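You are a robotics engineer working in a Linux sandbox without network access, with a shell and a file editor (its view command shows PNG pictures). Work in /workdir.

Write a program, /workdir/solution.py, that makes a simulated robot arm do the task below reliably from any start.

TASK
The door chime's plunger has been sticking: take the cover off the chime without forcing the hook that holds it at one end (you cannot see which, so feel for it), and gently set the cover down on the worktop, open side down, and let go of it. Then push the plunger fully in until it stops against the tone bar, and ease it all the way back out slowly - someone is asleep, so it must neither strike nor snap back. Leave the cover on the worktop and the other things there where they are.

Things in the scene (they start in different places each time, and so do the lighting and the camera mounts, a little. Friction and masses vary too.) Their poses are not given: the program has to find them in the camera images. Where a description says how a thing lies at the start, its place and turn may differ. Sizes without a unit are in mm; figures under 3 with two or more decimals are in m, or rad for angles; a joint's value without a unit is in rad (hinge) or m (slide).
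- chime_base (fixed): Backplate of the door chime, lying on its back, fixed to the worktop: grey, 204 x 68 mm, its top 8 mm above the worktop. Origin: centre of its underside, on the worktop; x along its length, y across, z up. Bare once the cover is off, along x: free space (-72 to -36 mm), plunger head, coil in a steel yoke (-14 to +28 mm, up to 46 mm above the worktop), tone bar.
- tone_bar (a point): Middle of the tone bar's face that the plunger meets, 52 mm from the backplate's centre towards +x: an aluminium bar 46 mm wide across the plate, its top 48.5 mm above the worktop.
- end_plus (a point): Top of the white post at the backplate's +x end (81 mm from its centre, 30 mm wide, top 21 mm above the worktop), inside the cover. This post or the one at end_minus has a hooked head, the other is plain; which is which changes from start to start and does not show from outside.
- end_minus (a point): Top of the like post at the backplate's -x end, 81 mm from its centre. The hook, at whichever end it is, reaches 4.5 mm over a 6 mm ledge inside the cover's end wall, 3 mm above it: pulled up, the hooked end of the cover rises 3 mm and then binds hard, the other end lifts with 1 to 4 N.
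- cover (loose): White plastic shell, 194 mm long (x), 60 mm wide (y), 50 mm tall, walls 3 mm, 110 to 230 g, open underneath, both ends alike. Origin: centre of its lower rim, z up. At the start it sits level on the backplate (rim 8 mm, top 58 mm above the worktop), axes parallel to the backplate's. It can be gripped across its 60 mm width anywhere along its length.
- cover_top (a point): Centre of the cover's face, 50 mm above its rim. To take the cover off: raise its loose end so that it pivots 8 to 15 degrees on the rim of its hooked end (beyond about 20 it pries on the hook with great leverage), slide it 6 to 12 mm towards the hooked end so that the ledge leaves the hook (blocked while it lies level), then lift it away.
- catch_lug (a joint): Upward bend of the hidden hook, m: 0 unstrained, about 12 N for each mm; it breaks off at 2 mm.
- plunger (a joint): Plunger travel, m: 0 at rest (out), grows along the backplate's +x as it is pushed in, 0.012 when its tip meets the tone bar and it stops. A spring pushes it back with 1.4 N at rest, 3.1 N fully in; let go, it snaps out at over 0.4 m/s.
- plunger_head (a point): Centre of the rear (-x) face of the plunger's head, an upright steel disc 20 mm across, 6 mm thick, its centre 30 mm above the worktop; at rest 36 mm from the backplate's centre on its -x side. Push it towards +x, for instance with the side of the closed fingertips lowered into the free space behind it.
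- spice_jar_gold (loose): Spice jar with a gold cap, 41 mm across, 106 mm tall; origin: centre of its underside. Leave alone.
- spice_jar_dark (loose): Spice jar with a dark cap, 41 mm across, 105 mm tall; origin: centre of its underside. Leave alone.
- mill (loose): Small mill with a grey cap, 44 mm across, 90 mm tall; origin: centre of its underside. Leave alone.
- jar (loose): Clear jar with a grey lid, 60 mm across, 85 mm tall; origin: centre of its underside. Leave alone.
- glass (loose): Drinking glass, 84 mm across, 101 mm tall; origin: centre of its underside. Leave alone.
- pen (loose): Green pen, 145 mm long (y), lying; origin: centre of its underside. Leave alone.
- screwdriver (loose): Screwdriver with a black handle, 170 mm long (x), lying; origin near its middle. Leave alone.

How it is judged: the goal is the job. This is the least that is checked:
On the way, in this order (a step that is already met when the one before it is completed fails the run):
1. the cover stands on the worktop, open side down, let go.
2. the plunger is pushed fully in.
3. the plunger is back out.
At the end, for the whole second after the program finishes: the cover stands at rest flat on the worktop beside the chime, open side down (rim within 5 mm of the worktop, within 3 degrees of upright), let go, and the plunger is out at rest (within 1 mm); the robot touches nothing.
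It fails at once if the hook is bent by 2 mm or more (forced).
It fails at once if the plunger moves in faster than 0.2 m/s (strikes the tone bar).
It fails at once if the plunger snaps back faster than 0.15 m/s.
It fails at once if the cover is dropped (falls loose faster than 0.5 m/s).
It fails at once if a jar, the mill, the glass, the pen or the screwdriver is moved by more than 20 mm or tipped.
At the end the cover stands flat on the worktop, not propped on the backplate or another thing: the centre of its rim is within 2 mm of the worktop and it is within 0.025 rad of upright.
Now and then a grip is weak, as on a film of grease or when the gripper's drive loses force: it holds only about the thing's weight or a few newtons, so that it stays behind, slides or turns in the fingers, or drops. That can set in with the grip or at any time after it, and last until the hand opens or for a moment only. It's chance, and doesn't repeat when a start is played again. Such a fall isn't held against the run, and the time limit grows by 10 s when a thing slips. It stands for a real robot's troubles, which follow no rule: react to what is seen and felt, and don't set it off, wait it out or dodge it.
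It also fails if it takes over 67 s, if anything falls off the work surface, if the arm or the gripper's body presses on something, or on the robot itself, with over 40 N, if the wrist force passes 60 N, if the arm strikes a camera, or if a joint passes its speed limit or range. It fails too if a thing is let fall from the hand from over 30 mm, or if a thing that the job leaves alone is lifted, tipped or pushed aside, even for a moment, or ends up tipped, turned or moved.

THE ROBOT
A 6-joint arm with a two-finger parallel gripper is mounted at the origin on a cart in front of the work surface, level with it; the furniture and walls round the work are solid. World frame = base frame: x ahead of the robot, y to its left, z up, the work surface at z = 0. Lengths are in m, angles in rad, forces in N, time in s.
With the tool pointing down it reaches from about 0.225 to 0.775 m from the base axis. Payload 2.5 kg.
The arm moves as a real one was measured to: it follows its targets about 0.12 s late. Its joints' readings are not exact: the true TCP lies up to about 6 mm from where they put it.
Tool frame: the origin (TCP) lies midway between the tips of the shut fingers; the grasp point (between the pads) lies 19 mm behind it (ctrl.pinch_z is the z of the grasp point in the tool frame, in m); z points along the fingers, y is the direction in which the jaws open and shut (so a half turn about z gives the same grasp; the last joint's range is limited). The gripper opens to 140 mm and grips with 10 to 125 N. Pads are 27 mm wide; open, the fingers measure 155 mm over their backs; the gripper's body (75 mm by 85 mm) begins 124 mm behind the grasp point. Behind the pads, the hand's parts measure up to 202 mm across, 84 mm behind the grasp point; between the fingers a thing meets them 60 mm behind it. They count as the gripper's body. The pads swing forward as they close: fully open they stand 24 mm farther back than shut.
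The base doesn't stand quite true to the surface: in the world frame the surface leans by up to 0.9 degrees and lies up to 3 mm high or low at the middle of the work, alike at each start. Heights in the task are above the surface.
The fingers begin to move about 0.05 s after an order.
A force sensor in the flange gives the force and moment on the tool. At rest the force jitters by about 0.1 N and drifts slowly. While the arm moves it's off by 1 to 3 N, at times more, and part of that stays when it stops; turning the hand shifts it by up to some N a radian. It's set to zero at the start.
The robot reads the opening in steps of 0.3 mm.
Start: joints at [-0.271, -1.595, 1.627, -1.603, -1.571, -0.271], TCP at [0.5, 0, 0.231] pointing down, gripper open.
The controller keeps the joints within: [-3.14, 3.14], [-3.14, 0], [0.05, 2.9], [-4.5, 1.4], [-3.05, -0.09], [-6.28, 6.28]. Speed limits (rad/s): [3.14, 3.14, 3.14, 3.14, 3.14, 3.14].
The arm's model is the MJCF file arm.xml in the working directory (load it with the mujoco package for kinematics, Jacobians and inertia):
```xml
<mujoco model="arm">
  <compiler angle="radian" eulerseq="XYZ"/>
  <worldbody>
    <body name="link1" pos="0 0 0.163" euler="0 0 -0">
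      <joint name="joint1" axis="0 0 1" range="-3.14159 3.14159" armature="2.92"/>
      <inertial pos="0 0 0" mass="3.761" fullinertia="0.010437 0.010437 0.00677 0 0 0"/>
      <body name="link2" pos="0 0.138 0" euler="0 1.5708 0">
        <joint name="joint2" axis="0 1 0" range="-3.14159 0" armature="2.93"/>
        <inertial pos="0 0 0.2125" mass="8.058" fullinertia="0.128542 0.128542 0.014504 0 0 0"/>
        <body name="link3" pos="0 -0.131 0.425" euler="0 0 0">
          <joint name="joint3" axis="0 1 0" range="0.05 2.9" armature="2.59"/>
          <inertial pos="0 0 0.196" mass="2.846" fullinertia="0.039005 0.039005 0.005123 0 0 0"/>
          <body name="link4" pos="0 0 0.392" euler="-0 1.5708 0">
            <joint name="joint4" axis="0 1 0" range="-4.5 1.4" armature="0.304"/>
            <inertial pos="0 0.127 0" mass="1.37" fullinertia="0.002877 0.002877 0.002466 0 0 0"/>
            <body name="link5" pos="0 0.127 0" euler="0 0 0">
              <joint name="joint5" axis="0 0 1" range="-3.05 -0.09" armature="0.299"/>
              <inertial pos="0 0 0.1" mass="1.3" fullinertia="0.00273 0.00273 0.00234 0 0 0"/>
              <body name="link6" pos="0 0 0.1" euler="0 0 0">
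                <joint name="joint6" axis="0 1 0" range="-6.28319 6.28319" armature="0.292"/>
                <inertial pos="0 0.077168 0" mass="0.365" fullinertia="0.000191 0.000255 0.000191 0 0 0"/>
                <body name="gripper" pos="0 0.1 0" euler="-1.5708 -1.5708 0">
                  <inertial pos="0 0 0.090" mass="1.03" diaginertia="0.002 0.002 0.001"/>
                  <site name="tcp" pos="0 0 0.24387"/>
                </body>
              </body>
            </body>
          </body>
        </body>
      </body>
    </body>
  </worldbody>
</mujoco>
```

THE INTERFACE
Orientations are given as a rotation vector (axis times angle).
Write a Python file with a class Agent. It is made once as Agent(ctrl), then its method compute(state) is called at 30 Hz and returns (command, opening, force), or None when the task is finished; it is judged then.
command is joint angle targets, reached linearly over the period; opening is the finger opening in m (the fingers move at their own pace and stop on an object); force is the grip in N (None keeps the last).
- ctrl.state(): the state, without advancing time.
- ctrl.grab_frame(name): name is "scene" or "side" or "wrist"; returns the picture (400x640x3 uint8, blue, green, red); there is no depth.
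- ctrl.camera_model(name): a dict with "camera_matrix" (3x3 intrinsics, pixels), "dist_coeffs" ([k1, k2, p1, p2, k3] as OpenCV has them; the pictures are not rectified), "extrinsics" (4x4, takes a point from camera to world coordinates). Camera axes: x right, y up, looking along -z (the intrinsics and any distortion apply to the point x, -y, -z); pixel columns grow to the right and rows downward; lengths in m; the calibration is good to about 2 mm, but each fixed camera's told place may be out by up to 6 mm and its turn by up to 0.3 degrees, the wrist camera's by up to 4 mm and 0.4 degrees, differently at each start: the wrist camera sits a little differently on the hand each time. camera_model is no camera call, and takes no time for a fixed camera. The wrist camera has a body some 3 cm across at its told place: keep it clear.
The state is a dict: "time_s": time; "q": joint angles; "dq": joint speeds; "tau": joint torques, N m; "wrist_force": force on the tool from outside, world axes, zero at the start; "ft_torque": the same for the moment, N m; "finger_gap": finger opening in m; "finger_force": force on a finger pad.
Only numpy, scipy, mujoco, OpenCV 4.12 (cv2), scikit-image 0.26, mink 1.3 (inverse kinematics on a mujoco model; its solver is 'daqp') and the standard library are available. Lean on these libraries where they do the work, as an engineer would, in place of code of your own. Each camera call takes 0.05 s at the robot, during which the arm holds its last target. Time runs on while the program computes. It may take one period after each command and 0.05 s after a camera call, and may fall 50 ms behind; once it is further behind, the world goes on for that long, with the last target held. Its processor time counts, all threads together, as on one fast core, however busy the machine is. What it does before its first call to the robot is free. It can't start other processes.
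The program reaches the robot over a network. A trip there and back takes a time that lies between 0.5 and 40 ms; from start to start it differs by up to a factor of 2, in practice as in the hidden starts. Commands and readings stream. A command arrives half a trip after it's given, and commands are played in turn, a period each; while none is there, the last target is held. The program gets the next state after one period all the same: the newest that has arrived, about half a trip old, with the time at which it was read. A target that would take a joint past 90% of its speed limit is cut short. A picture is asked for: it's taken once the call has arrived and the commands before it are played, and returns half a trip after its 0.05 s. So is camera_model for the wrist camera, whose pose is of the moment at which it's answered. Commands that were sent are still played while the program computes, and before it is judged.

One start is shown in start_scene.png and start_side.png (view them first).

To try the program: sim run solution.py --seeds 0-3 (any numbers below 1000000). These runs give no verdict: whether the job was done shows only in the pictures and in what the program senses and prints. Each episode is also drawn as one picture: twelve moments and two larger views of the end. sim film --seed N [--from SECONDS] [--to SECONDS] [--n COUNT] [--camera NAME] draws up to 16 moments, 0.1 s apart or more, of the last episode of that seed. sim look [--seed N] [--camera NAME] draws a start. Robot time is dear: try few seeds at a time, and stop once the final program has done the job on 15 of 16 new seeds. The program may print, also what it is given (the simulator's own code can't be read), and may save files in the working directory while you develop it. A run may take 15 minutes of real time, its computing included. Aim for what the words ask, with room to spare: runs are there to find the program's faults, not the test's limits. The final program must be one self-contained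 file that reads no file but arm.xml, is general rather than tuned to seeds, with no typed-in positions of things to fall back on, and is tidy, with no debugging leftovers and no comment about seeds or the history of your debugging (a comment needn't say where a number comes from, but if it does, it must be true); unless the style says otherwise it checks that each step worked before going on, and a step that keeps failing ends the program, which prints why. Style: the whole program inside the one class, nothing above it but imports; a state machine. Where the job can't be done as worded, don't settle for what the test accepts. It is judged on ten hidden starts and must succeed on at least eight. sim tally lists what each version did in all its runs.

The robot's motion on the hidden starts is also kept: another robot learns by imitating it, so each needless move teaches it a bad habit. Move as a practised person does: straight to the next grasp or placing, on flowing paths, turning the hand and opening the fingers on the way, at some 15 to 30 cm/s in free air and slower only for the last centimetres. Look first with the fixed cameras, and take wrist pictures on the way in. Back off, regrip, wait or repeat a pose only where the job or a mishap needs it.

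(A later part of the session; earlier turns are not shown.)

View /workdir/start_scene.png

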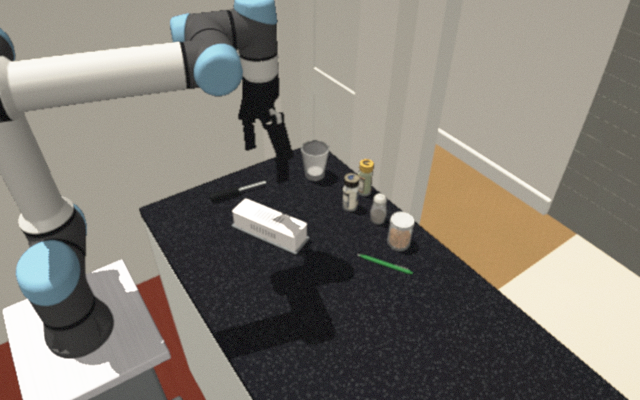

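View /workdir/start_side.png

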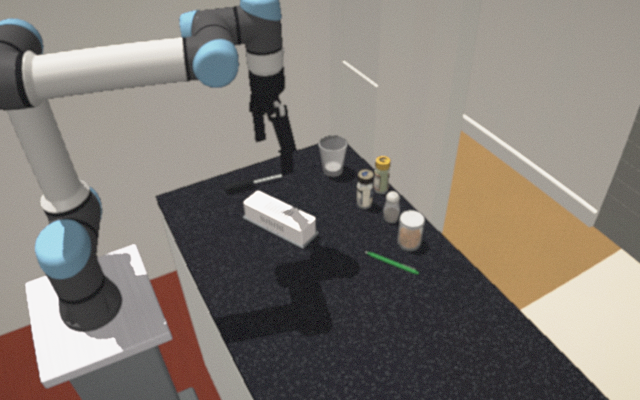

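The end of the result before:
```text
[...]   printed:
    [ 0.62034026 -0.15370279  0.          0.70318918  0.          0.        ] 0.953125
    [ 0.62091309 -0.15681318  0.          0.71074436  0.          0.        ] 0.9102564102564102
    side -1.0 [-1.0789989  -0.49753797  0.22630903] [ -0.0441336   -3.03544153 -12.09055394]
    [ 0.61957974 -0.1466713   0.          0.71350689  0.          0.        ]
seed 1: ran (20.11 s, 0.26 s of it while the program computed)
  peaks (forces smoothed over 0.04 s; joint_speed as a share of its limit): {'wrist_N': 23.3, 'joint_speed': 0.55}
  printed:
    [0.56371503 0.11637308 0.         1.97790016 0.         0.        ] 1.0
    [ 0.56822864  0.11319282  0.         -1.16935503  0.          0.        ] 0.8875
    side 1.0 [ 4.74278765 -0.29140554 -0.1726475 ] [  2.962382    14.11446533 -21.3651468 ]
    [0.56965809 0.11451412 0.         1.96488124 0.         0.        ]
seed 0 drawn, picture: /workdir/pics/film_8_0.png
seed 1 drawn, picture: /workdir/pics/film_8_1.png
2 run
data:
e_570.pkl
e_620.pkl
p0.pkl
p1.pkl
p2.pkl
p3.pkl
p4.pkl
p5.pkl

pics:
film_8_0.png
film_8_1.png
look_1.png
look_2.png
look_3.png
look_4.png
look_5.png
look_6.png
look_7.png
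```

```bash
cd /workdir; python3 -c "import matplotlib" ; cat > dump.py <<'E'
import pickle,sys,numpy as np
np.set_printoptions(precision=2,suppress=True,linewidth=200,floatmode='fixed',sign=' ')
L,P=pickle.load(open(sys.argv[1],'rb'));step=int(sys.argv[2]);st=sys.argv[3:]
k=np.array([1e3]*3+[57.3]*3)
for i,(s,S,h,t,f,m) in enumerate(L):
    if i%step==0 and (not st or s in st): print(f"{s[:7]:7}{S['time_s']:6.2f}",' '.join('%6.1f'%x for x in (h*k)[:5]),'|%6.1f'%(t[2]*1e3),'F',' '.join('%5.1f'%x for x in f),'M',' '.join('%5.2f'%x for x in m),'g %.1f %.0f'%(S['finger_gap']*1e3,S['finger_force']))
E
python3 dump.py data/e_620.pkl 4; python3 dump.py data/e_570.pkl 3 grip feel hold tilt slide lift
```

View /workdir/pics/film_8_0.png

```text
look     0.00  500.0    0.0  231.2    0.0    0.0 | 231.2 F   0.0   0.0   0.0 M -0.00 -0.00  0.00 g 139.9 0
approac  0.47  500.1   -0.1  231.2    0.0   -0.0 | 230.5 F   0.1  -0.1  -0.7 M  0.00  0.00  0.00 g 125.9 0
approac  0.61  501.3   -1.5  230.1    0.4   -0.0 | 226.1 F  -0.5   0.6   0.3 M  0.05  0.03 -0.00 g 95.7 0
approac  0.74  506.1   -7.6  225.3    2.0   -0.0 | 216.4 F  -1.8   0.6   0.2 M  0.09  0.06  0.01 g 94.9 0
approac  0.88  516.0  -20.1  215.5    5.3   -0.0 | 201.6 F  -1.2   1.0  -0.0 M  0.11  0.08 -0.01 g 94.9 0
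approac  1.01  530.8  -38.9  200.7   10.3   -0.0 | 183.1 F  -0.6   1.2  -0.2 M  0.08  0.08  0.00 g 94.9 0
approac  1.14  549.1  -62.2  182.3   16.4   -0.0 | 163.0 F  -1.2   1.4   0.3 M  0.05  0.06  0.02 g 94.9 0
approac  1.33  575.9  -96.9  154.7   25.3    0.0 | 143.9 F  -2.4  -0.9  -2.1 M -0.35 -0.01  0.03 g 94.9 0
approac  1.47  588.4 -112.6  142.5   29.6   -0.0 | 128.0 F  -2.3   1.8   0.2 M  0.10  0.09  0.03 g 94.9 0
approac  1.60  602.6 -131.0  128.0   34.3    0.0 | 117.0 F  -2.0   2.0  -0.3 M -0.00  0.08  0.03 g 94.9 0
approac  1.73  613.0 -144.4  117.2   37.8    0.0 | 111.4 F  -2.0   1.3  -0.6 M -0.04  0.09  0.03 g 94.9 0
approac  1.93  619.4 -152.7  110.6   40.0    0.0 | 109.7 F  -2.5   1.7  -0.1 M  0.04  0.10  0.03 g 94.9 0
approac  2.07  620.3 -153.6  109.2   40.2   -0.0 | 103.4 F  -3.0   1.8  -0.0 M  0.06  0.10  0.03 g 94.9 0
approac  2.20  620.6 -154.1  102.0   40.3   -0.0 |  87.0 F  -3.6   2.5   1.0 M  0.08  0.09  0.02 g 94.9 0
approac  2.33  620.8 -154.7   85.4   40.4   -0.0 |  64.0 F  -2.0   2.5   0.5 M  0.05  0.10  0.04 g 94.9 0
approac  2.47  620.8 -155.5   63.0   40.5   -0.0 |  42.0 F  -2.7   2.1   0.1 M  0.07  0.11  0.03 g 94.9 0
approac  2.60  620.8 -156.1   41.9   40.6    0.0 |  28.1 F  -3.6   1.7  -0.7 M  0.06  0.11  0.04 g 94.9 0
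approac  2.73  620.7 -156.6   28.7   40.7    0.0 |  24.0 F  -2.7   1.9  -1.5 M  0.07  0.11  0.03 g 94.9 0
approac  2.87  620.8 -156.7   24.5   40.7    0.0 |  24.0 F  -3.4   1.9  -0.0 M  0.07  0.11  0.03 g 94.9 0
approac  3.00  620.9 -156.8   24.0   40.7    0.0 |  24.0 F  -3.1   1.6   0.1 M  0.06  0.10  0.03 g 94.9 0
grip     3.20  620.9 -156.8   24.0   40.7    0.0 |  24.0 F  -0.1  -0.1  -0.0 M -0.01  0.01 -0.00 g 94.9 0
grip     3.33  620.9 -156.8   24.0   40.7   -0.0 |  24.0 F   0.1  -0.0  -0.2 M -0.01 -0.01  0.01 g 64.4 0
grip     3.47  621.0 -156.8   24.2   40.7   -0.0 |  24.0 F  -0.5   2.1   2.8 M  0.52  0.10 -0.11 g 58.8 41
grip     3.60  621.0 -156.7   24.2   40.7   -0.0 |  24.0 F  -0.5   1.9   2.9 M  0.52  0.11 -0.09 g 58.8 41
grip     3.73  621.0 -156.7   24.2   40.7   -0.0 |  24.0 F  -0.4   1.9   2.8 M  0.52  0.10 -0.10 g 58.8 41
grip     3.87  621.0 -156.7   24.2   40.7   -0.0 |  24.0 F  -0.5   1.8   2.7 M  0.52  0.10 -0.10 g 58.8 41
grip     4.00  621.0 -156.7   24.2   40.7   -0.0 |  24.0 F  -0.5   2.1   2.7 M  0.52  0.11 -0.10 g 58.8 41
grip     4.13  621.0 -156.7   24.2   40.7   -0.0 |  24.0 F  -0.5   1.6   3.1 M  0.51  0.10 -0.11 g 58.8 41
feel     4.33  620.9 -156.7   24.2   40.7   -0.0 |  24.5 F  -0.1   0.8   0.0 M  0.18 -0.05 -0.06 g 58.8 41
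feel     4.46  620.8 -156.7   24.4   40.7    0.0 |  25.1 F  -0.2   0.0  -1.9 M -0.00  0.02  0.01 g 58.8 41
feel     4.59  620.8 -156.7   24.9   40.7    0.0 |  25.6 F  -0.0  -0.0  -2.0 M -0.00  0.01  0.01 g 58.8 41
feel     4.72  620.8 -156.7   25.4   40.7    0.0 |  26.1 F  -0.1   0.1  -1.9 M -0.00  0.02  0.01 g 58.8 41
feel     4.86  620.8 -156.7   26.0   40.7    0.0 |  26.7 F  -0.4   0.1  -2.2 M -0.01  0.02 -0.00 g 58.8 41
feel     4.99  620.8 -156.7   26.5   40.7    0.0 |  27.2 F  -0.2  -0.1  -2.1 M  0.00  0.01  0.01 g 58.8 41
feel     5.12  620.8 -156.7   27.0   40.7    0.0 |  27.7 F  -0.7   0.4  -2.3 M -0.01  0.02  0.00 g 58.8 41
feel     5.26  620.7 -156.7   27.5   40.7    0.0 |  28.3 F  -0.6  -0.3  -3.5 M -0.12 -0.07  0.03 g 58.8 41
feel     5.39  620.7 -156.7   27.9   40.7    0.0 |  28.8 F  -0.6  -0.4  -5.6 M -0.26 -0.19  0.06 g 58.8 41
feel     5.53  620.6 -156.7   28.2   40.7    0.0 |  29.3 F  -0.9  -1.1  -7.6 M -0.40 -0.31  0.09 g 58.8 41
hold     5.66  620.6 -156.7   28.5   40.7    0.0 |  29.3 F  -0.9  -1.0  -8.7 M -0.42 -0.29  0.09 g 58.8 41
hold     5.79  620.5 -156.7   28.6   40.7    0.0 |  29.3 F  -0.8  -1.6  -8.7 M -0.56 -0.40  0.12 g 58.8 41
hold     5.92  620.5 -156.6   28.6   40.7    0.0 |  29.3 F  -0.6  -1.4  -8.9 M -0.57 -0.40  0.12 g 58.8 41
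tilt     6.12  620.6 -156.6   28.5   40.7    0.0 |  28.6 F  -0.5  -1.1  -8.3 M -0.47 -0.41  0.10 g 58.8 41
tilt     6.26  620.6 -156.6   28.0   40.7   -0.0 |  27.9 F   0.1  -0.3  -5.5 M -0.14 -0.37  0.03 g 58.8 41
tilt     6.39  620.7 -156.7   27.6   40.7   -0.3 |  27.6 F  -0.1  -0.3  -2.0 M -0.02  0.02  0.00 g 58.8 42
tilt     6.53  620.6 -156.8   27.4   40.7   -0.7 |  27.5 F  -0.3   0.0  -2.1 M -0.01  0.03  0.01 g 58.8 42
tilt     6.66  620.5 -157.0   27.4   40.7   -1.5 |  28.0 F   0.5   0.1  -1.8 M  0.00  0.05 -0.00 g 58.8 42
tilt     6.79  620.3 -157.2   28.0   40.7   -2.5 |  29.3 F   0.4   1.0   0.6 M  0.24  0.12 -0.02 g 58.8 42
tilt     6.92  620.1 -157.5   29.6   40.7   -3.7 |  31.3 F   1.4   2.7   4.6 M  0.70  0.13 -0.07 g 58.8 42
tilt     7.06  619.7 -157.9   31.8   40.7   -5.1 |  33.9 F   1.0   1.8   4.4 M  0.56  0.24 -0.06 g 58.8 42
tilt     7.19  619.2 -158.4   34.3   40.7   -6.5 |  36.3 F   1.3   0.9   3.1 M  0.24  0.22 -0.03 g 58.8 42
tilt     7.33  618.7 -158.9   36.6   40.7   -7.9 |  38.3 F   1.0  -0.0   1.7 M  0.03  0.24  0.00 g 58.8 42
tilt     7.46  618.2 -159.3   38.6   40.7   -9.1 |  40.0 F   0.8   0.2   1.4 M -0.03  0.26  0.01 g 58.8 42
tilt     7.59  617.8 -159.7   40.2   40.7  -10.1 |  41.2 F   0.9   0.0   1.0 M -0.06  0.29  0.01 g 58.8 42
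tilt     7.72  617.5 -160.0   41.4   40.7  -10.8 |  41.9 F   0.7   0.1   0.9 M -0.12  0.30  0.02 g 58.8 42
tilt     7.86  617.3 -160.2   42.0   40.7  -11.3 |  42.2 F   0.9  -0.4   1.4 M -0.14  0.31  0.02 g 58.8 42
tilt     7.99  617.2 -160.2   42.4   40.7  -11.5 |  42.2 F   0.6  -0.4   1.1 M -0.14  0.34  0.03 g 58.8 42
slide    8.12  617.2 -160.3   42.4   40.7  -11.5 |  42.2 F   0.9  -0.2   1.2 M -0.15  0.34  0.02 g 58.8 42
slide    8.26  617.1 -160.3   42.4   40.7  -11.5 |  42.2 F   1.2  -0.3   1.4 M -0.07  0.30  0.02 g 58.8 42
slide    8.39  616.7 -160.6   42.4   40.7  -11.5 |  42.2 F   0.6  -0.0   1.6 M -0.03  0.31  0.03 g 58.8 42
slide    8.53  616.0 -161.2   42.4   40.7  -11.5 |  42.2 F   0.9   0.2   1.3 M -0.04  0.31  0.02 g 58.8 42
slide    8.66  614.9 -162.1   42.4   40.7  -11.5 |  42.2 F   0.5  -0.1   1.0 M -0.04  0.31  0.02 g 58.8 42
slide    8.79  613.7 -163.2   42.4   40.7  -11.5 |  42.2 F   1.1  -0.1   1.2 M -0.05  0.33  0.03 g 58.8 42
slide    8.93  612.3 -164.2   42.2   40.7  -11.5 |  42.2 F  -0.0   0.1  -0.3 M -0.03  0.51  0.02 g 58.8 42
slide    9.06  611.2 -165.0   42.1   40.7  -11.5 |  42.2 F  -0.4   0.3  -1.7 M -0.01  0.52  0.03 g 58.8 42
slide    9.19  610.5 -165.6   42.1   40.7  -11.5 |  42.2 F  -0.3  -0.1  -1.6 M -0.00  0.50  0.01 g 58.8 42
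slide    9.32  610.1 -165.9   42.1   40.7  -11.5 |  42.2 F   0.1   0.2  -1.5 M -0.00  0.49  0.02 g 58.8 42
slide    9.46  610.1 -166.0   42.1   40.7  -11.5 |  42.2 F   0.1   0.1  -1.6 M -0.01  0.49  0.02 g 58.8 42
slide    9.59  610.1 -166.0   42.1   40.7  -11.5 |  42.2 F   0.1   0.0  -1.7 M -0.01  0.49  0.02 g 58.8 42
slide    9.72  610.1 -166.0   42.1   40.7  -11.5 |  42.2 F   0.0   0.1  -1.7 M -0.01  0.49  0.02 g 58.8 42
slide    9.86  610.1 -166.0   42.1   40.7  -11.5 |  42.2 F  -0.1   0.3  -1.7 M -0.00  0.49  0.03 g 58.8 42
slide    9.99  610.1 -166.0   42.1   40.7  -11.5 |  42.2 F   0.1   0.1  -1.6 M -0.01  0.49  0.02 g 58.8 42
lift    10.19  610.0 -166.0   42.2   40.7  -11.5 |  43.2 F   0.4   0.1  -1.6 M -0.01  0.49  0.01 g 58.8 42
lift    10.32  610.1 -166.0   43.0   40.7  -11.5 |  44.1 F   0.1  -0.0  -1.5 M -0.02  0.50  0.03 g 58.8 42
lift    10.46  610.1 -166.0   44.0   40.7  -11.5 |  45.0 F   0.2   0.1  -1.9 M -0.01  0.49  0.02 g 58.8 42
lift    10.59  610.1 -166.0   44.9   40.7  -11.5 |  46.0 F   0.3   0.1  -1.7 M  0.00  0.48  0.02 g 58.8 42
lift    10.72  610.1 -166.0   45.8   40.7  -11.5 |  46.9 F  -0.1  -0.1  -1.7 M -0.01  0.48  0.03 g 58.8 42
lift    10.86  610.1 -166.0   46.8   40.7  -11.5 |  47.8 F  -0.0   0.1  -1.6 M -0.00  0.50  0.02 g 58.8 42
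lift    10.99  610.1 -166.0   47.7   40.7  -11.5 |  48.8 F   0.1   0.3  -2.2 M -0.01  0.49  0.03 g 58.8 42
lift    11.12  610.1 -166.0   48.6   40.7  -11.5 |  49.3 F  -0.3   0.0  -2.1 M -0.01  0.50  0.02 g 58.8 42
lift    11.26  610.0 -166.0   49.3   40.7  -11.4 |  51.3 F  -0.9   0.1  -2.3 M -0.02  0.54  0.03 g 58.8 42
lift    11.39  609.9 -166.0   51.5   40.7  -10.6 |  56.5 F  -0.4   0.1  -2.3 M -0.01  0.50  0.02 g 58.8 42
lift    11.53  609.9 -166.1   56.8   40.7   -8.8 |  64.5 F  -0.5   0.1  -2.6 M -0.00  0.42  0.03 g 58.8 42
lift    11.66  610.0 -166.0   64.6   40.7   -6.3 |  73.0 F  -0.3  -0.4  -1.5 M -0.01  0.29  0.01 g 58.8 42
lift    11.79  610.1 -166.0   72.9   40.7   -3.6 |  79.8 F  -0.1  -0.1  -2.2 M -0.01  0.14  0.01 g 58.8 42
lift    11.93  610.2 -165.9   79.5   40.7   -1.5 |  83.3 F   0.2  -0.4  -1.5 M -0.02  0.03 -0.00 g 58.8 42
lift    12.06  610.3 -165.9   82.9   40.7   -0.3 |  84.0 F   0.4   0.2  -2.3 M -0.01 -0.00 -0.00 g 58.8 42
carry   12.25  610.1 -165.9   83.8   40.7   -0.0 |  84.0 F   0.1   0.0  -2.2 M -0.05  0.02  0.00 g 58.8 42
carry   12.38  608.2 -163.2   83.7   40.7    0.0 |  84.0 F  -0.4  -0.4  -2.0 M -0.14  0.03  0.00 g 58.8 42
carry   12.52  601.6 -153.1   83.7   40.7    0.0 |  84.0 F   0.2  -0.3  -2.4 M -0.15  0.03  0.01 g 58.8 42
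carry   12.65  589.7 -135.1   83.8   40.7    0.0 |  84.0 F   0.1  -0.6  -1.6 M -0.09  0.00  0.00 g 58.8 42
carry   12.78  575.2 -112.9   83.9   40.7    0.0 |  84.0 F  -0.6   0.6  -1.6 M  0.01  0.00 -0.00 g 58.8 42
carry   12.92  561.9  -92.7   83.9   40.7    0.0 |  84.0 F  -0.5   0.2  -2.4 M  0.10 -0.00  0.00 g 58.8 42
carry   13.05  553.1  -79.3   83.8   40.7    0.0 |  81.9 F  -0.1   0.4  -1.5 M  0.14 -0.02 -0.00 g 58.8 42
carry   13.18  549.8  -74.3   80.8   40.7   -0.0 |  71.4 F   0.0   0.6  -0.8 M  0.06  0.00  0.01 g 58.8 42
carry   13.32  549.3  -73.5   69.8   40.7   -0.0 |  54.0 F  -0.4  -0.2  -1.1 M  0.03  0.02  0.01 g 58.8 42
carry   13.45  549.2  -73.5   52.9   40.7    0.0 |  36.6 F   0.2   0.9  -0.7 M  0.00  0.01  0.01 g 58.8 42
carry   13.58  549.0  -73.4   36.4   40.7    0.0 |  26.1 F  -0.1  -0.2  -2.4 M -0.02 -0.01  0.00 g 58.8 42
carry   13.72  548.8  -73.3   26.7   40.7    0.0 |  24.0 F   0.0   0.4  -2.7 M -0.01  0.00 -0.00 g 58.8 42
carry   13.85  548.9  -73.4   24.1   40.7    0.0 |  24.0 F  -0.0   0.2  -1.7 M -0.01  0.00  0.00 g 58.8 42
lower   13.98  549.0  -73.4   23.9   40.7    0.0 |  23.5 F  -0.1   0.4  -1.3 M  0.00  0.01  0.01 g 58.8 42
lower   14.12  549.0  -73.4   23.2   40.7    0.0 |  22.4 F  -0.1   0.1  -1.4 M  0.01  0.01  0.01 g 58.8 42
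lower   14.25  549.0  -73.4   22.2   40.7    0.0 |  21.3 F  -0.1   0.3  -1.4 M  0.01  0.01  0.01 g 58.8 42
lower   14.38  549.0  -73.4   21.1   40.7    0.0 |  20.3 F  -0.4  -0.0  -1.8 M -0.00  0.02  0.01 g 58.8 42
lower   14.52  549.0  -73.4   20.1   40.7    0.0 |  19.2 F  -0.2   0.2  -1.5 M -0.00  0.01  0.01 g 58.8 42
lower   14.65  549.0  -73.4   19.0   40.7    0.0 |  18.1 F  -0.3  -0.0  -1.9 M -0.01  0.02 -0.00 g 58.8 42
lower   14.78  549.0  -73.4   17.9   40.7    0.0 |  17.1 F  -0.1   0.2  -1.7 M -0.00  0.01 -0.00 g 58.8 42
lower   14.92  549.0  -73.4   16.9   40.7    0.0 |  16.0 F  -0.2  -0.4  -1.9 M -0.01 -0.00  0.01 g 58.8 42
lower   15.05  549.3  -73.5   16.3   40.7   -0.0 |  15.5 F  -2.3   2.8  12.2 M  1.22  0.77  0.01 g 58.8 43
lower   15.18  549.5  -73.6   16.3   40.7   -0.0 |  15.5 F  -2.9   3.8  14.9 M  1.66  1.01  0.02 g 58.8 43
lower   15.32  549.5  -73.6   16.3   40.7   -0.0 |  15.5 F  -2.9   3.4  15.1 M  1.70  1.03  0.02 g 58.8 43
open    15.45  549.5  -73.6   16.3   40.7   -0.0 |  15.5 F  -2.8   3.6  15.1 M  1.69  1.03  0.03 g 58.8 43
open    15.58  549.2  -73.4   15.5   40.7   -0.0 |  15.5 F  -0.4  -0.2  -0.1 M -0.01  0.02  0.01 g 84.5 0
open    15.72  549.2  -73.5   15.5   40.7   -0.0 |  15.5 F  -0.1  -0.2  -0.0 M -0.01  0.00  0.00 g 85.1 0
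open    15.85  549.1  -73.5   15.5   40.7    0.0 |  15.5 F  -0.2   0.0   0.1 M -0.01  0.01  0.01 g 85.1 0
open    15.98  549.1  -73.5   15.5   40.7    0.0 |  15.5 F  -0.1  -0.1  -0.1 M -0.01  0.01  0.00 g 85.1 0
open    16.12  549.1  -73.4   15.7   40.7    0.0 |  19.8 F  -0.1  -0.1  -0.5 M -0.01  0.01  0.01 g 85.1 0
open    16.25  548.8  -73.3   21.8   40.7    0.0 |  39.6 F  -0.4  -0.5  -1.5 M -0.00  0.01  0.00 g 85.1 0
open    16.38  549.0  -73.4   41.8   40.7    0.0 |  68.9 F  -1.0   0.0  -1.5 M -0.01  0.01 -0.00 g 85.1 0
over    16.71  549.4  -73.5   87.2   40.7   -0.0 |  92.3 F   0.1   0.4  -0.2 M -0.00  0.02  0.01 g 85.1 0
over    16.84  549.3  -73.7   93.2   40.7    0.0 |  99.6 F   0.5   0.1  -0.0 M  0.05  0.01  0.00 g 85.1 0
over    16.98  552.9  -77.5   98.7   40.7   -0.0 |  98.4 F  -0.4   1.2   0.2 M  0.11  0.02  0.01 g 85.1 0
over    17.11  562.3  -88.5   98.3   40.7   -0.0 |  96.2 F   0.0   1.3   1.2 M  0.11  0.01 -0.00 g 85.1 0
over    17.31  582.4 -112.2   95.3   40.7    0.0 |  93.8 F  -1.0   1.4  -0.4 M  0.07  0.03  0.00 g 85.1 0
over    17.44  595.2 -126.7   93.8   40.7   -0.0 |  91.6 F  -0.8   0.1  -1.4 M  0.01  0.01  0.01 g 54.3 0
over    17.57  609.2 -143.1   91.7   40.7    0.0 |  90.4 F   0.1   0.4  -1.2 M -0.10  0.02  0.01 g 20.9 0
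over    17.71  617.7 -153.2   90.3   40.7    0.0 |  90.0 F  -0.6   0.2  -0.3 M -0.09 -0.01  0.01 g 0.0 0
over    17.84  620.5 -156.4   89.9   40.7    0.0 |  90.0 F   0.2   0.5  -0.2 M -0.02  0.02  0.01 g 0.0 0
over    17.98  620.9 -156.8   90.0   40.7    0.0 |  90.0 F   0.0   0.6  -0.1 M  0.00  0.01  0.00 g 0.0 0
over    18.11  620.9 -156.8   90.0   40.7    0.0 |  90.0 F   0.2   0.4  -0.2 M  0.00  0.00  0.01 g 0.0 0
over    18.24  620.9 -156.8   90.0   40.7    0.0 |  90.0 F   0.1   0.2  -0.4 M  0.00  0.00  0.00 g 0.0 0
over    18.38  620.9 -156.8   90.0   40.7    0.0 |  90.0 F   0.1   0.6  -0.1 M  0.00 -0.00  0.01 g 0.0 0
grip     3.25  568.2  113.2   24.0  -67.0   -0.0 |  24.0 F  -0.2   0.2  -0.3 M  0.01 -0.00 -0.00 g 87.2 0
grip     3.35  568.2  113.2   24.0  -67.0   -0.0 |  24.0 F  -1.1  -0.1   3.9 M -0.61  0.20  0.03 g 62.3 2
grip     3.45  567.1  112.6   24.1  -67.0   -0.0 |  24.0 F  -2.2 -16.3  14.0 M -5.37  0.52  0.04 g 59.1 39
grip     3.55  567.1  112.6   24.1  -67.0   -0.0 |  24.0 F  -2.0 -15.9  14.0 M -5.35  0.53  0.05 g 59.1 39
grip     3.65  567.1  112.6   24.1  -67.0   -0.0 |  24.0 F  -2.0 -16.2  13.8 M -5.34  0.53  0.04 g 59.1 39
grip     3.75  567.1  112.6   24.1  -67.0   -0.0 |  24.0 F  -1.9 -15.9  13.8 M -5.34  0.53  0.05 g 59.1 39
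grip     3.85  567.1  112.6   24.1  -67.0   -0.0 |  24.0 F  -2.1 -16.0  13.9 M -5.34  0.52  0.05 g 59.1 39
grip     3.95  567.1  112.6   24.1  -67.0   -0.0 |  24.0 F  -1.8 -16.0  13.9 M -5.34  0.53  0.05 g 59.1 39
grip     4.05  567.1  112.6   24.1  -67.0   -0.0 |  24.0 F  -2.1 -16.3  13.8 M -5.35  0.52  0.05 g 59.1 39
grip     4.15  567.1  112.6   24.1  -67.0   -0.0 |  24.0 F  -1.9 -16.0  13.8 M -5.35  0.53  0.04 g 59.1 39
feel     4.32  567.1  112.6   24.1  -67.0   -0.0 |  24.4 F  -1.5 -15.2  11.7 M -5.02  0.40  0.04 g 59.1 39
feel     4.42  567.1  112.6   24.2  -67.0   -0.0 |  24.8 F  -0.5 -12.6   5.8 M -4.12  0.06  0.06 g 59.1 39
feel     4.52  567.0  112.6   24.2  -67.0    0.0 |  25.2 F   0.4  -9.6  -0.3 M -3.29 -0.25  0.05 g 59.1 40
feel     4.62  567.0  112.7   24.4  -67.0    0.0 |  25.6 F   0.6  -7.9  -3.2 M -2.75 -0.29  0.06 g 58.8 40
feel     4.72  566.9  112.7   24.7  -67.0    0.0 |  26.0 F   0.0  -7.8  -3.5 M -2.71 -0.14  0.04 g 58.8 40
feel     4.82  566.9  112.8   25.1  -67.0    0.0 |  26.4 F  -0.3  -7.5  -3.5 M -2.71 -0.06  0.04 g 58.8 40
feel     4.92  566.9  112.8   25.4  -67.0    0.0 |  26.8 F  -0.0  -7.6  -3.5 M -2.70 -0.02  0.03 g 58.8 40
feel     5.02  566.9  112.8   25.8  -67.0    0.0 |  27.2 F   0.1  -7.8  -3.3 M -2.71 -0.02  0.03 g 58.8 40
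feel     5.12  566.9  112.8   26.2  -67.0    0.0 |  27.6 F  -0.0  -7.6  -3.2 M -2.72  0.00  0.03 g 58.8 40
feel     5.22  566.9  112.8   26.6  -67.0    0.0 |  28.0 F  -0.3  -7.6  -3.2 M -2.72  0.01  0.02 g 58.8 40
feel     5.32  566.9  112.8   27.0  -67.0    0.0 |  28.4 F  -0.2  -7.6  -3.0 M -2.71  0.01  0.02 g 58.8 40
feel     5.42  566.9  112.8   27.4  -67.0    0.0 |  28.8 F   0.2  -7.2  -4.2 M -2.60 -0.04  0.03 g 58.8 40
feel     5.52  566.9  112.8   27.8  -67.0    0.0 |  29.2 F   1.0  -6.5  -5.7 M -2.27 -0.07  0.01 g 58.8 41
hold     5.62  566.9  112.8   28.1  -67.0    0.1 |  29.5 F   1.1  -5.5  -6.9 M -1.88 -0.05 -0.08 g 58.8 41
hold     5.72  567.1  112.9   28.4  -67.0    0.1 |  29.5 F   1.2  -4.1  -8.0 M -1.39  0.06 -0.20 g 58.8 41
hold     5.82  567.4  113.1   28.6  -67.0    0.1 |  29.5 F   1.0  -1.8  -7.7 M -0.63  0.25 -0.13 g 58.8 41
hold     5.92  567.4  113.1   28.6  -67.0    0.1 |  29.5 F   1.3  -1.9  -7.7 M -0.61  0.23 -0.12 g 58.8 41
tilt     6.08  567.4  113.1   28.6  -67.0    0.1 |  29.3 F   1.0  -1.9  -7.5 M -0.61  0.24 -0.12 g 58.8 41
tilt     6.17  567.4  113.2   28.5  -67.0    0.1 |  29.0 F   0.3  -2.5  -5.9 M -0.83  0.36 -0.16 g 58.8 41
tilt     6.28  567.5  113.2   28.4  -67.0    0.1 |  28.7 F  -0.9  -3.0  -2.1 M -1.10  0.59 -0.18 g 58.8 42
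tilt     6.38  567.6  113.2   28.4  -67.0    0.2 |  28.5 F  -1.9  -3.3   0.7 M -1.24  0.66 -0.19 g 58.8 42
tilt     6.47  567.9  113.2   28.4  -67.0    0.4 |  28.3 F  -2.2  -2.5   4.2 M -1.31  0.68 -0.20 g 58.8 42
tilt     6.58  568.1  113.1   28.6  -67.0    0.8 |  28.5 F  -4.0  -3.6   8.8 M -1.69  0.85 -0.08 g 58.8 43
tilt     6.67  568.2  113.0   28.9  -67.0    1.3 |  29.4 F  -3.3  -4.3   9.1 M -1.83  0.62 -0.02 g 58.8 43
tilt     6.78  568.3  112.6   29.6  -67.0    2.0 |  30.6 F  -2.1  -3.4   5.8 M -1.40  0.23  0.03 g 58.8 42
tilt     6.88  568.4  112.3   30.6  -67.0    2.9 |  31.9 F  -1.2  -1.8   2.4 M -0.90  0.04  0.06 g 58.8 42
tilt     6.97  568.5  112.0   31.7  -67.0    3.8 |  33.5 F  -0.7  -1.2  -0.2 M -0.49 -0.09  0.06 g 58.8 42
tilt     7.08  568.7  111.6   33.1  -67.0    4.8 |  35.3 F   0.0  -0.7  -2.0 M -0.20 -0.18  0.04 g 58.8 42
tilt     7.17  568.9  111.2   34.7  -67.0    5.9 |  37.0 F  -0.4  -0.8  -2.7 M -0.23 -0.23  0.03 g 58.8 42
tilt     7.28  569.0  110.7   36.4  -67.0    7.0 |  38.7 F   0.6  -0.7  -2.7 M -0.23 -0.26  0.03 g 58.8 42
tilt     7.38  569.3  110.2   38.1  -67.0    8.0 |  40.1 F   0.3  -0.5  -2.1 M -0.08 -0.33  0.02 g 58.8 42
tilt     7.47  569.6  109.8   39.7  -67.0    8.9 |  41.4 F   0.1  -0.1  -1.9 M  0.00 -0.35  0.01 g 58.8 42
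tilt     7.58  569.7  109.4   41.0  -67.0    9.7 |  42.4 F   0.3  -0.1  -2.2 M -0.00 -0.39  0.01 g 58.8 42
tilt     7.67  569.9  109.0   42.1  -67.0   10.4 |  43.2 F   0.8   0.2  -2.5 M -0.01 -0.43  0.02 g 58.8 42
tilt     7.78  570.0  108.8   42.9  -67.0   10.9 |  43.7 F   0.5   0.3  -2.0 M -0.01 -0.45  0.02 g 58.8 42
tilt     7.88  570.1  108.6   43.4  -67.0   11.2 |  43.9 F   0.4   0.3  -2.5 M -0.00 -0.46  0.02 g 58.8 42
tilt     7.97  570.1  108.5   43.7  -67.0   11.4 |  44.0 F   0.7   0.4  -2.3 M  0.00 -0.46  0.01 g 58.8 42
slide    8.07  570.1  108.4   43.9  -67.0   11.5 |  44.0 F   0.5   0.2  -2.1 M -0.01 -0.47  0.01 g 58.8 42
slide    8.18  570.2  108.4   43.9  -67.0   11.5 |  44.0 F   0.3   0.3  -2.0 M -0.01 -0.48  0.02 g 58.8 42
slide    8.28  570.2  108.4   43.9  -67.0   11.5 |  44.0 F   0.3  -0.0  -2.2 M -0.01 -0.46  0.01 g 58.8 42
slide    8.38  570.3  108.1   43.9  -67.0   11.5 |  44.0 F   0.3  -0.0  -1.9 M -0.00 -0.45  0.01 g 58.8 42
slide    8.47  570.5  107.7   43.9  -67.0   11.5 |  44.0 F   0.3   0.2  -2.4 M  0.00 -0.45  0.02 g 58.8 42
slide    8.57  570.8  106.9   43.9  -67.0   11.5 |  44.0 F   0.3  -0.0  -2.3 M -0.01 -0.45  0.01 g 58.8 42
slide    8.68  571.2  106.0   43.9  -67.0   11.5 |  44.0 F   0.2  -0.2  -2.3 M -0.01 -0.46  0.01 g 58.8 42
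slide    8.78  571.6  104.9   43.9  -67.0   11.5 |  44.0 F   0.0   0.1  -2.5 M -0.00 -0.45  0.01 g 58.8 42
slide    8.88  572.1  103.8   43.9  -67.0   11.5 |  44.0 F   0.1  -0.2  -2.0 M -0.00 -0.46  0.01 g 58.8 42
slide    8.97  572.6  102.7   43.9  -67.0   11.5 |  44.0 F  -0.1  -0.3  -2.6 M -0.01 -0.45  0.01 g 58.8 42
slide    9.07  573.0  101.7   43.9  -67.0   11.5 |  44.0 F   0.4  -0.1  -2.4 M  0.00 -0.47  0.02 g 58.8 42
slide    9.18  573.3  101.0   43.9  -67.0   11.5 |  44.0 F   0.6   0.2  -2.2 M -0.00 -0.47  0.00 g 58.8 42
slide    9.28  573.5  100.5   43.9  -67.0   11.5 |  44.0 F   0.0   0.1  -2.4 M -0.00 -0.46  0.01 g 58.8 42
slide    9.38  573.6  100.3   43.9  -67.0   11.5 |  44.0 F   0.5  -0.2  -2.1 M -0.00 -0.47  0.00 g 58.8 42
slide    9.47  573.6  100.2   43.9  -67.0   11.5 |  44.0 F   0.2   0.1  -2.1 M  0.00 -0.46  0.02 g 58.8 42
slide    9.57  573.6  100.2   43.9  -67.0   11.5 |  44.0 F   0.1   0.1  -2.1 M -0.01 -0.46  0.01 g 58.8 42
slide    9.68  573.6  100.2   43.9  -67.0   11.5 |  44.0 F  -0.1   0.3  -2.2 M -0.01 -0.46  0.00 g 58.8 42
slide    9.78  573.6  100.2   43.9  -67.0   11.5 |  44.0 F  -0.0   0.1  -2.1 M -0.01 -0.47  0.01 g 58.8 42
slide    9.88  573.7  100.2   43.9  -67.0   11.5 |  44.0 F  -0.1   0.2  -2.1 M -0.01 -0.46  0.01 g 58.8 42
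slide    9.97  573.7  100.2   43.9  -67.0   11.5 |  44.0 F  -0.1   0.2  -2.2 M -0.00 -0.47  0.02 g 58.8 42
lift    10.14  573.7  100.2   43.9  -67.0   11.5 |  44.3 F   0.2   0.0  -2.2 M  0.01 -0.46  0.02 g 58.8 42
lift    10.24  573.6  100.2   44.1  -67.0   11.5 |  45.0 F   0.1   0.1  -2.2 M -0.01 -0.46  0.00 g 58.8 42
lift    10.34  573.6  100.2   44.7  -67.0   11.5 |  45.7 F   0.3   0.3  -2.3 M -0.01 -0.47  0.00 g 58.8 42
lift    10.44  573.6  100.2   45.4  -67.0   11.5 |  46.4 F   0.3   0.3  -1.8 M -0.01 -0.46  0.02 g 58.8 42
lift    10.54  573.7  100.2   46.1  -67.0   11.5 |  47.1 F   0.2   0.1  -2.5 M -0.01 -0.47  0.02 g 58.8 42
lift    10.64  573.6  100.2   46.8  -67.0   11.5 |  47.8 F   0.5   0.2  -2.5 M  0.00 -0.46  0.01 g 58.8 42
lift    10.74  573.6  100.2   47.5  -67.0   11.5 |  48.5 F   0.5   0.4  -2.4 M -0.00 -0.46  0.01 g 58.8 42
lift    10.84  573.6  100.2   48.2  -67.0   11.5 |  49.2 F   0.3   0.3  -2.4 M -0.01 -0.46  0.02 g 58.8 42
lift    10.94  573.7  100.2   48.9  -67.0   11.5 |  49.9 F   0.2   0.4  -2.3 M -0.00 -0.47  0.02 g 58.8 42
lift    11.04  573.6  100.2   49.6  -67.0   11.5 |  50.6 F   0.4   0.1  -2.6 M  0.00 -0.46  0.02 g 58.8 42
lift    11.14  573.6  100.2   50.3  -67.0   11.5 |  51.1 F   0.3   0.4  -2.8 M  0.00 -0.46  0.03 g 58.8 42
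lift    11.24  573.7  100.2   50.8  -67.0   11.5 |  51.7 F   0.3   0.1  -2.8 M  0.00 -0.47  0.01 g 58.8 42
lift    11.34  573.6  100.1   51.5  -67.0   11.3 |  53.9 F   0.3   0.1  -2.8 M -0.01 -0.49  0.01 g 58.8 42
lift    11.44  573.6  100.0   53.4  -67.0   10.6 |  58.0 F   1.3  -0.3  -3.1 M -0.00 -0.47  0.00 g 58.8 42
lift    11.54  573.6  100.0   57.1  -67.0    9.3 |  63.4 F   0.4  -0.6  -2.5 M  0.01 -0.40  0.01 g 58.8 42
lift    11.64  573.6  100.1   62.3  -67.0    7.5 |  69.6 F   0.9  -0.2  -2.4 M -0.00 -0.31  0.01 g 58.8 42
lift    11.74  573.6  100.1   68.2  -67.0    5.4 |  75.4 F   0.6   0.4  -2.0 M -0.01 -0.22  0.01 g 58.8 42
lift    11.84  573.6  100.2   74.0  -67.0    3.4 |  80.0 F   0.5  -0.3  -1.1 M  0.01 -0.11  0.00 g 58.8 42
lift    11.94  573.6  100.3   78.8  -67.0    1.8 |  82.8 F   0.2   0.1  -1.5 M  0.00 -0.02  0.01 g 58.8 42
lift    12.04  573.6  100.3   82.0  -67.0    0.7 |  83.9 F   0.1   0.5  -1.7 M  0.02  0.03  0.01 g 58.8 42
Traceback (most recent call last):
  File "<string>", line 1, in <module>
    import matplotlib
ModuleNotFoundError: No module named 'matplotlib'
```

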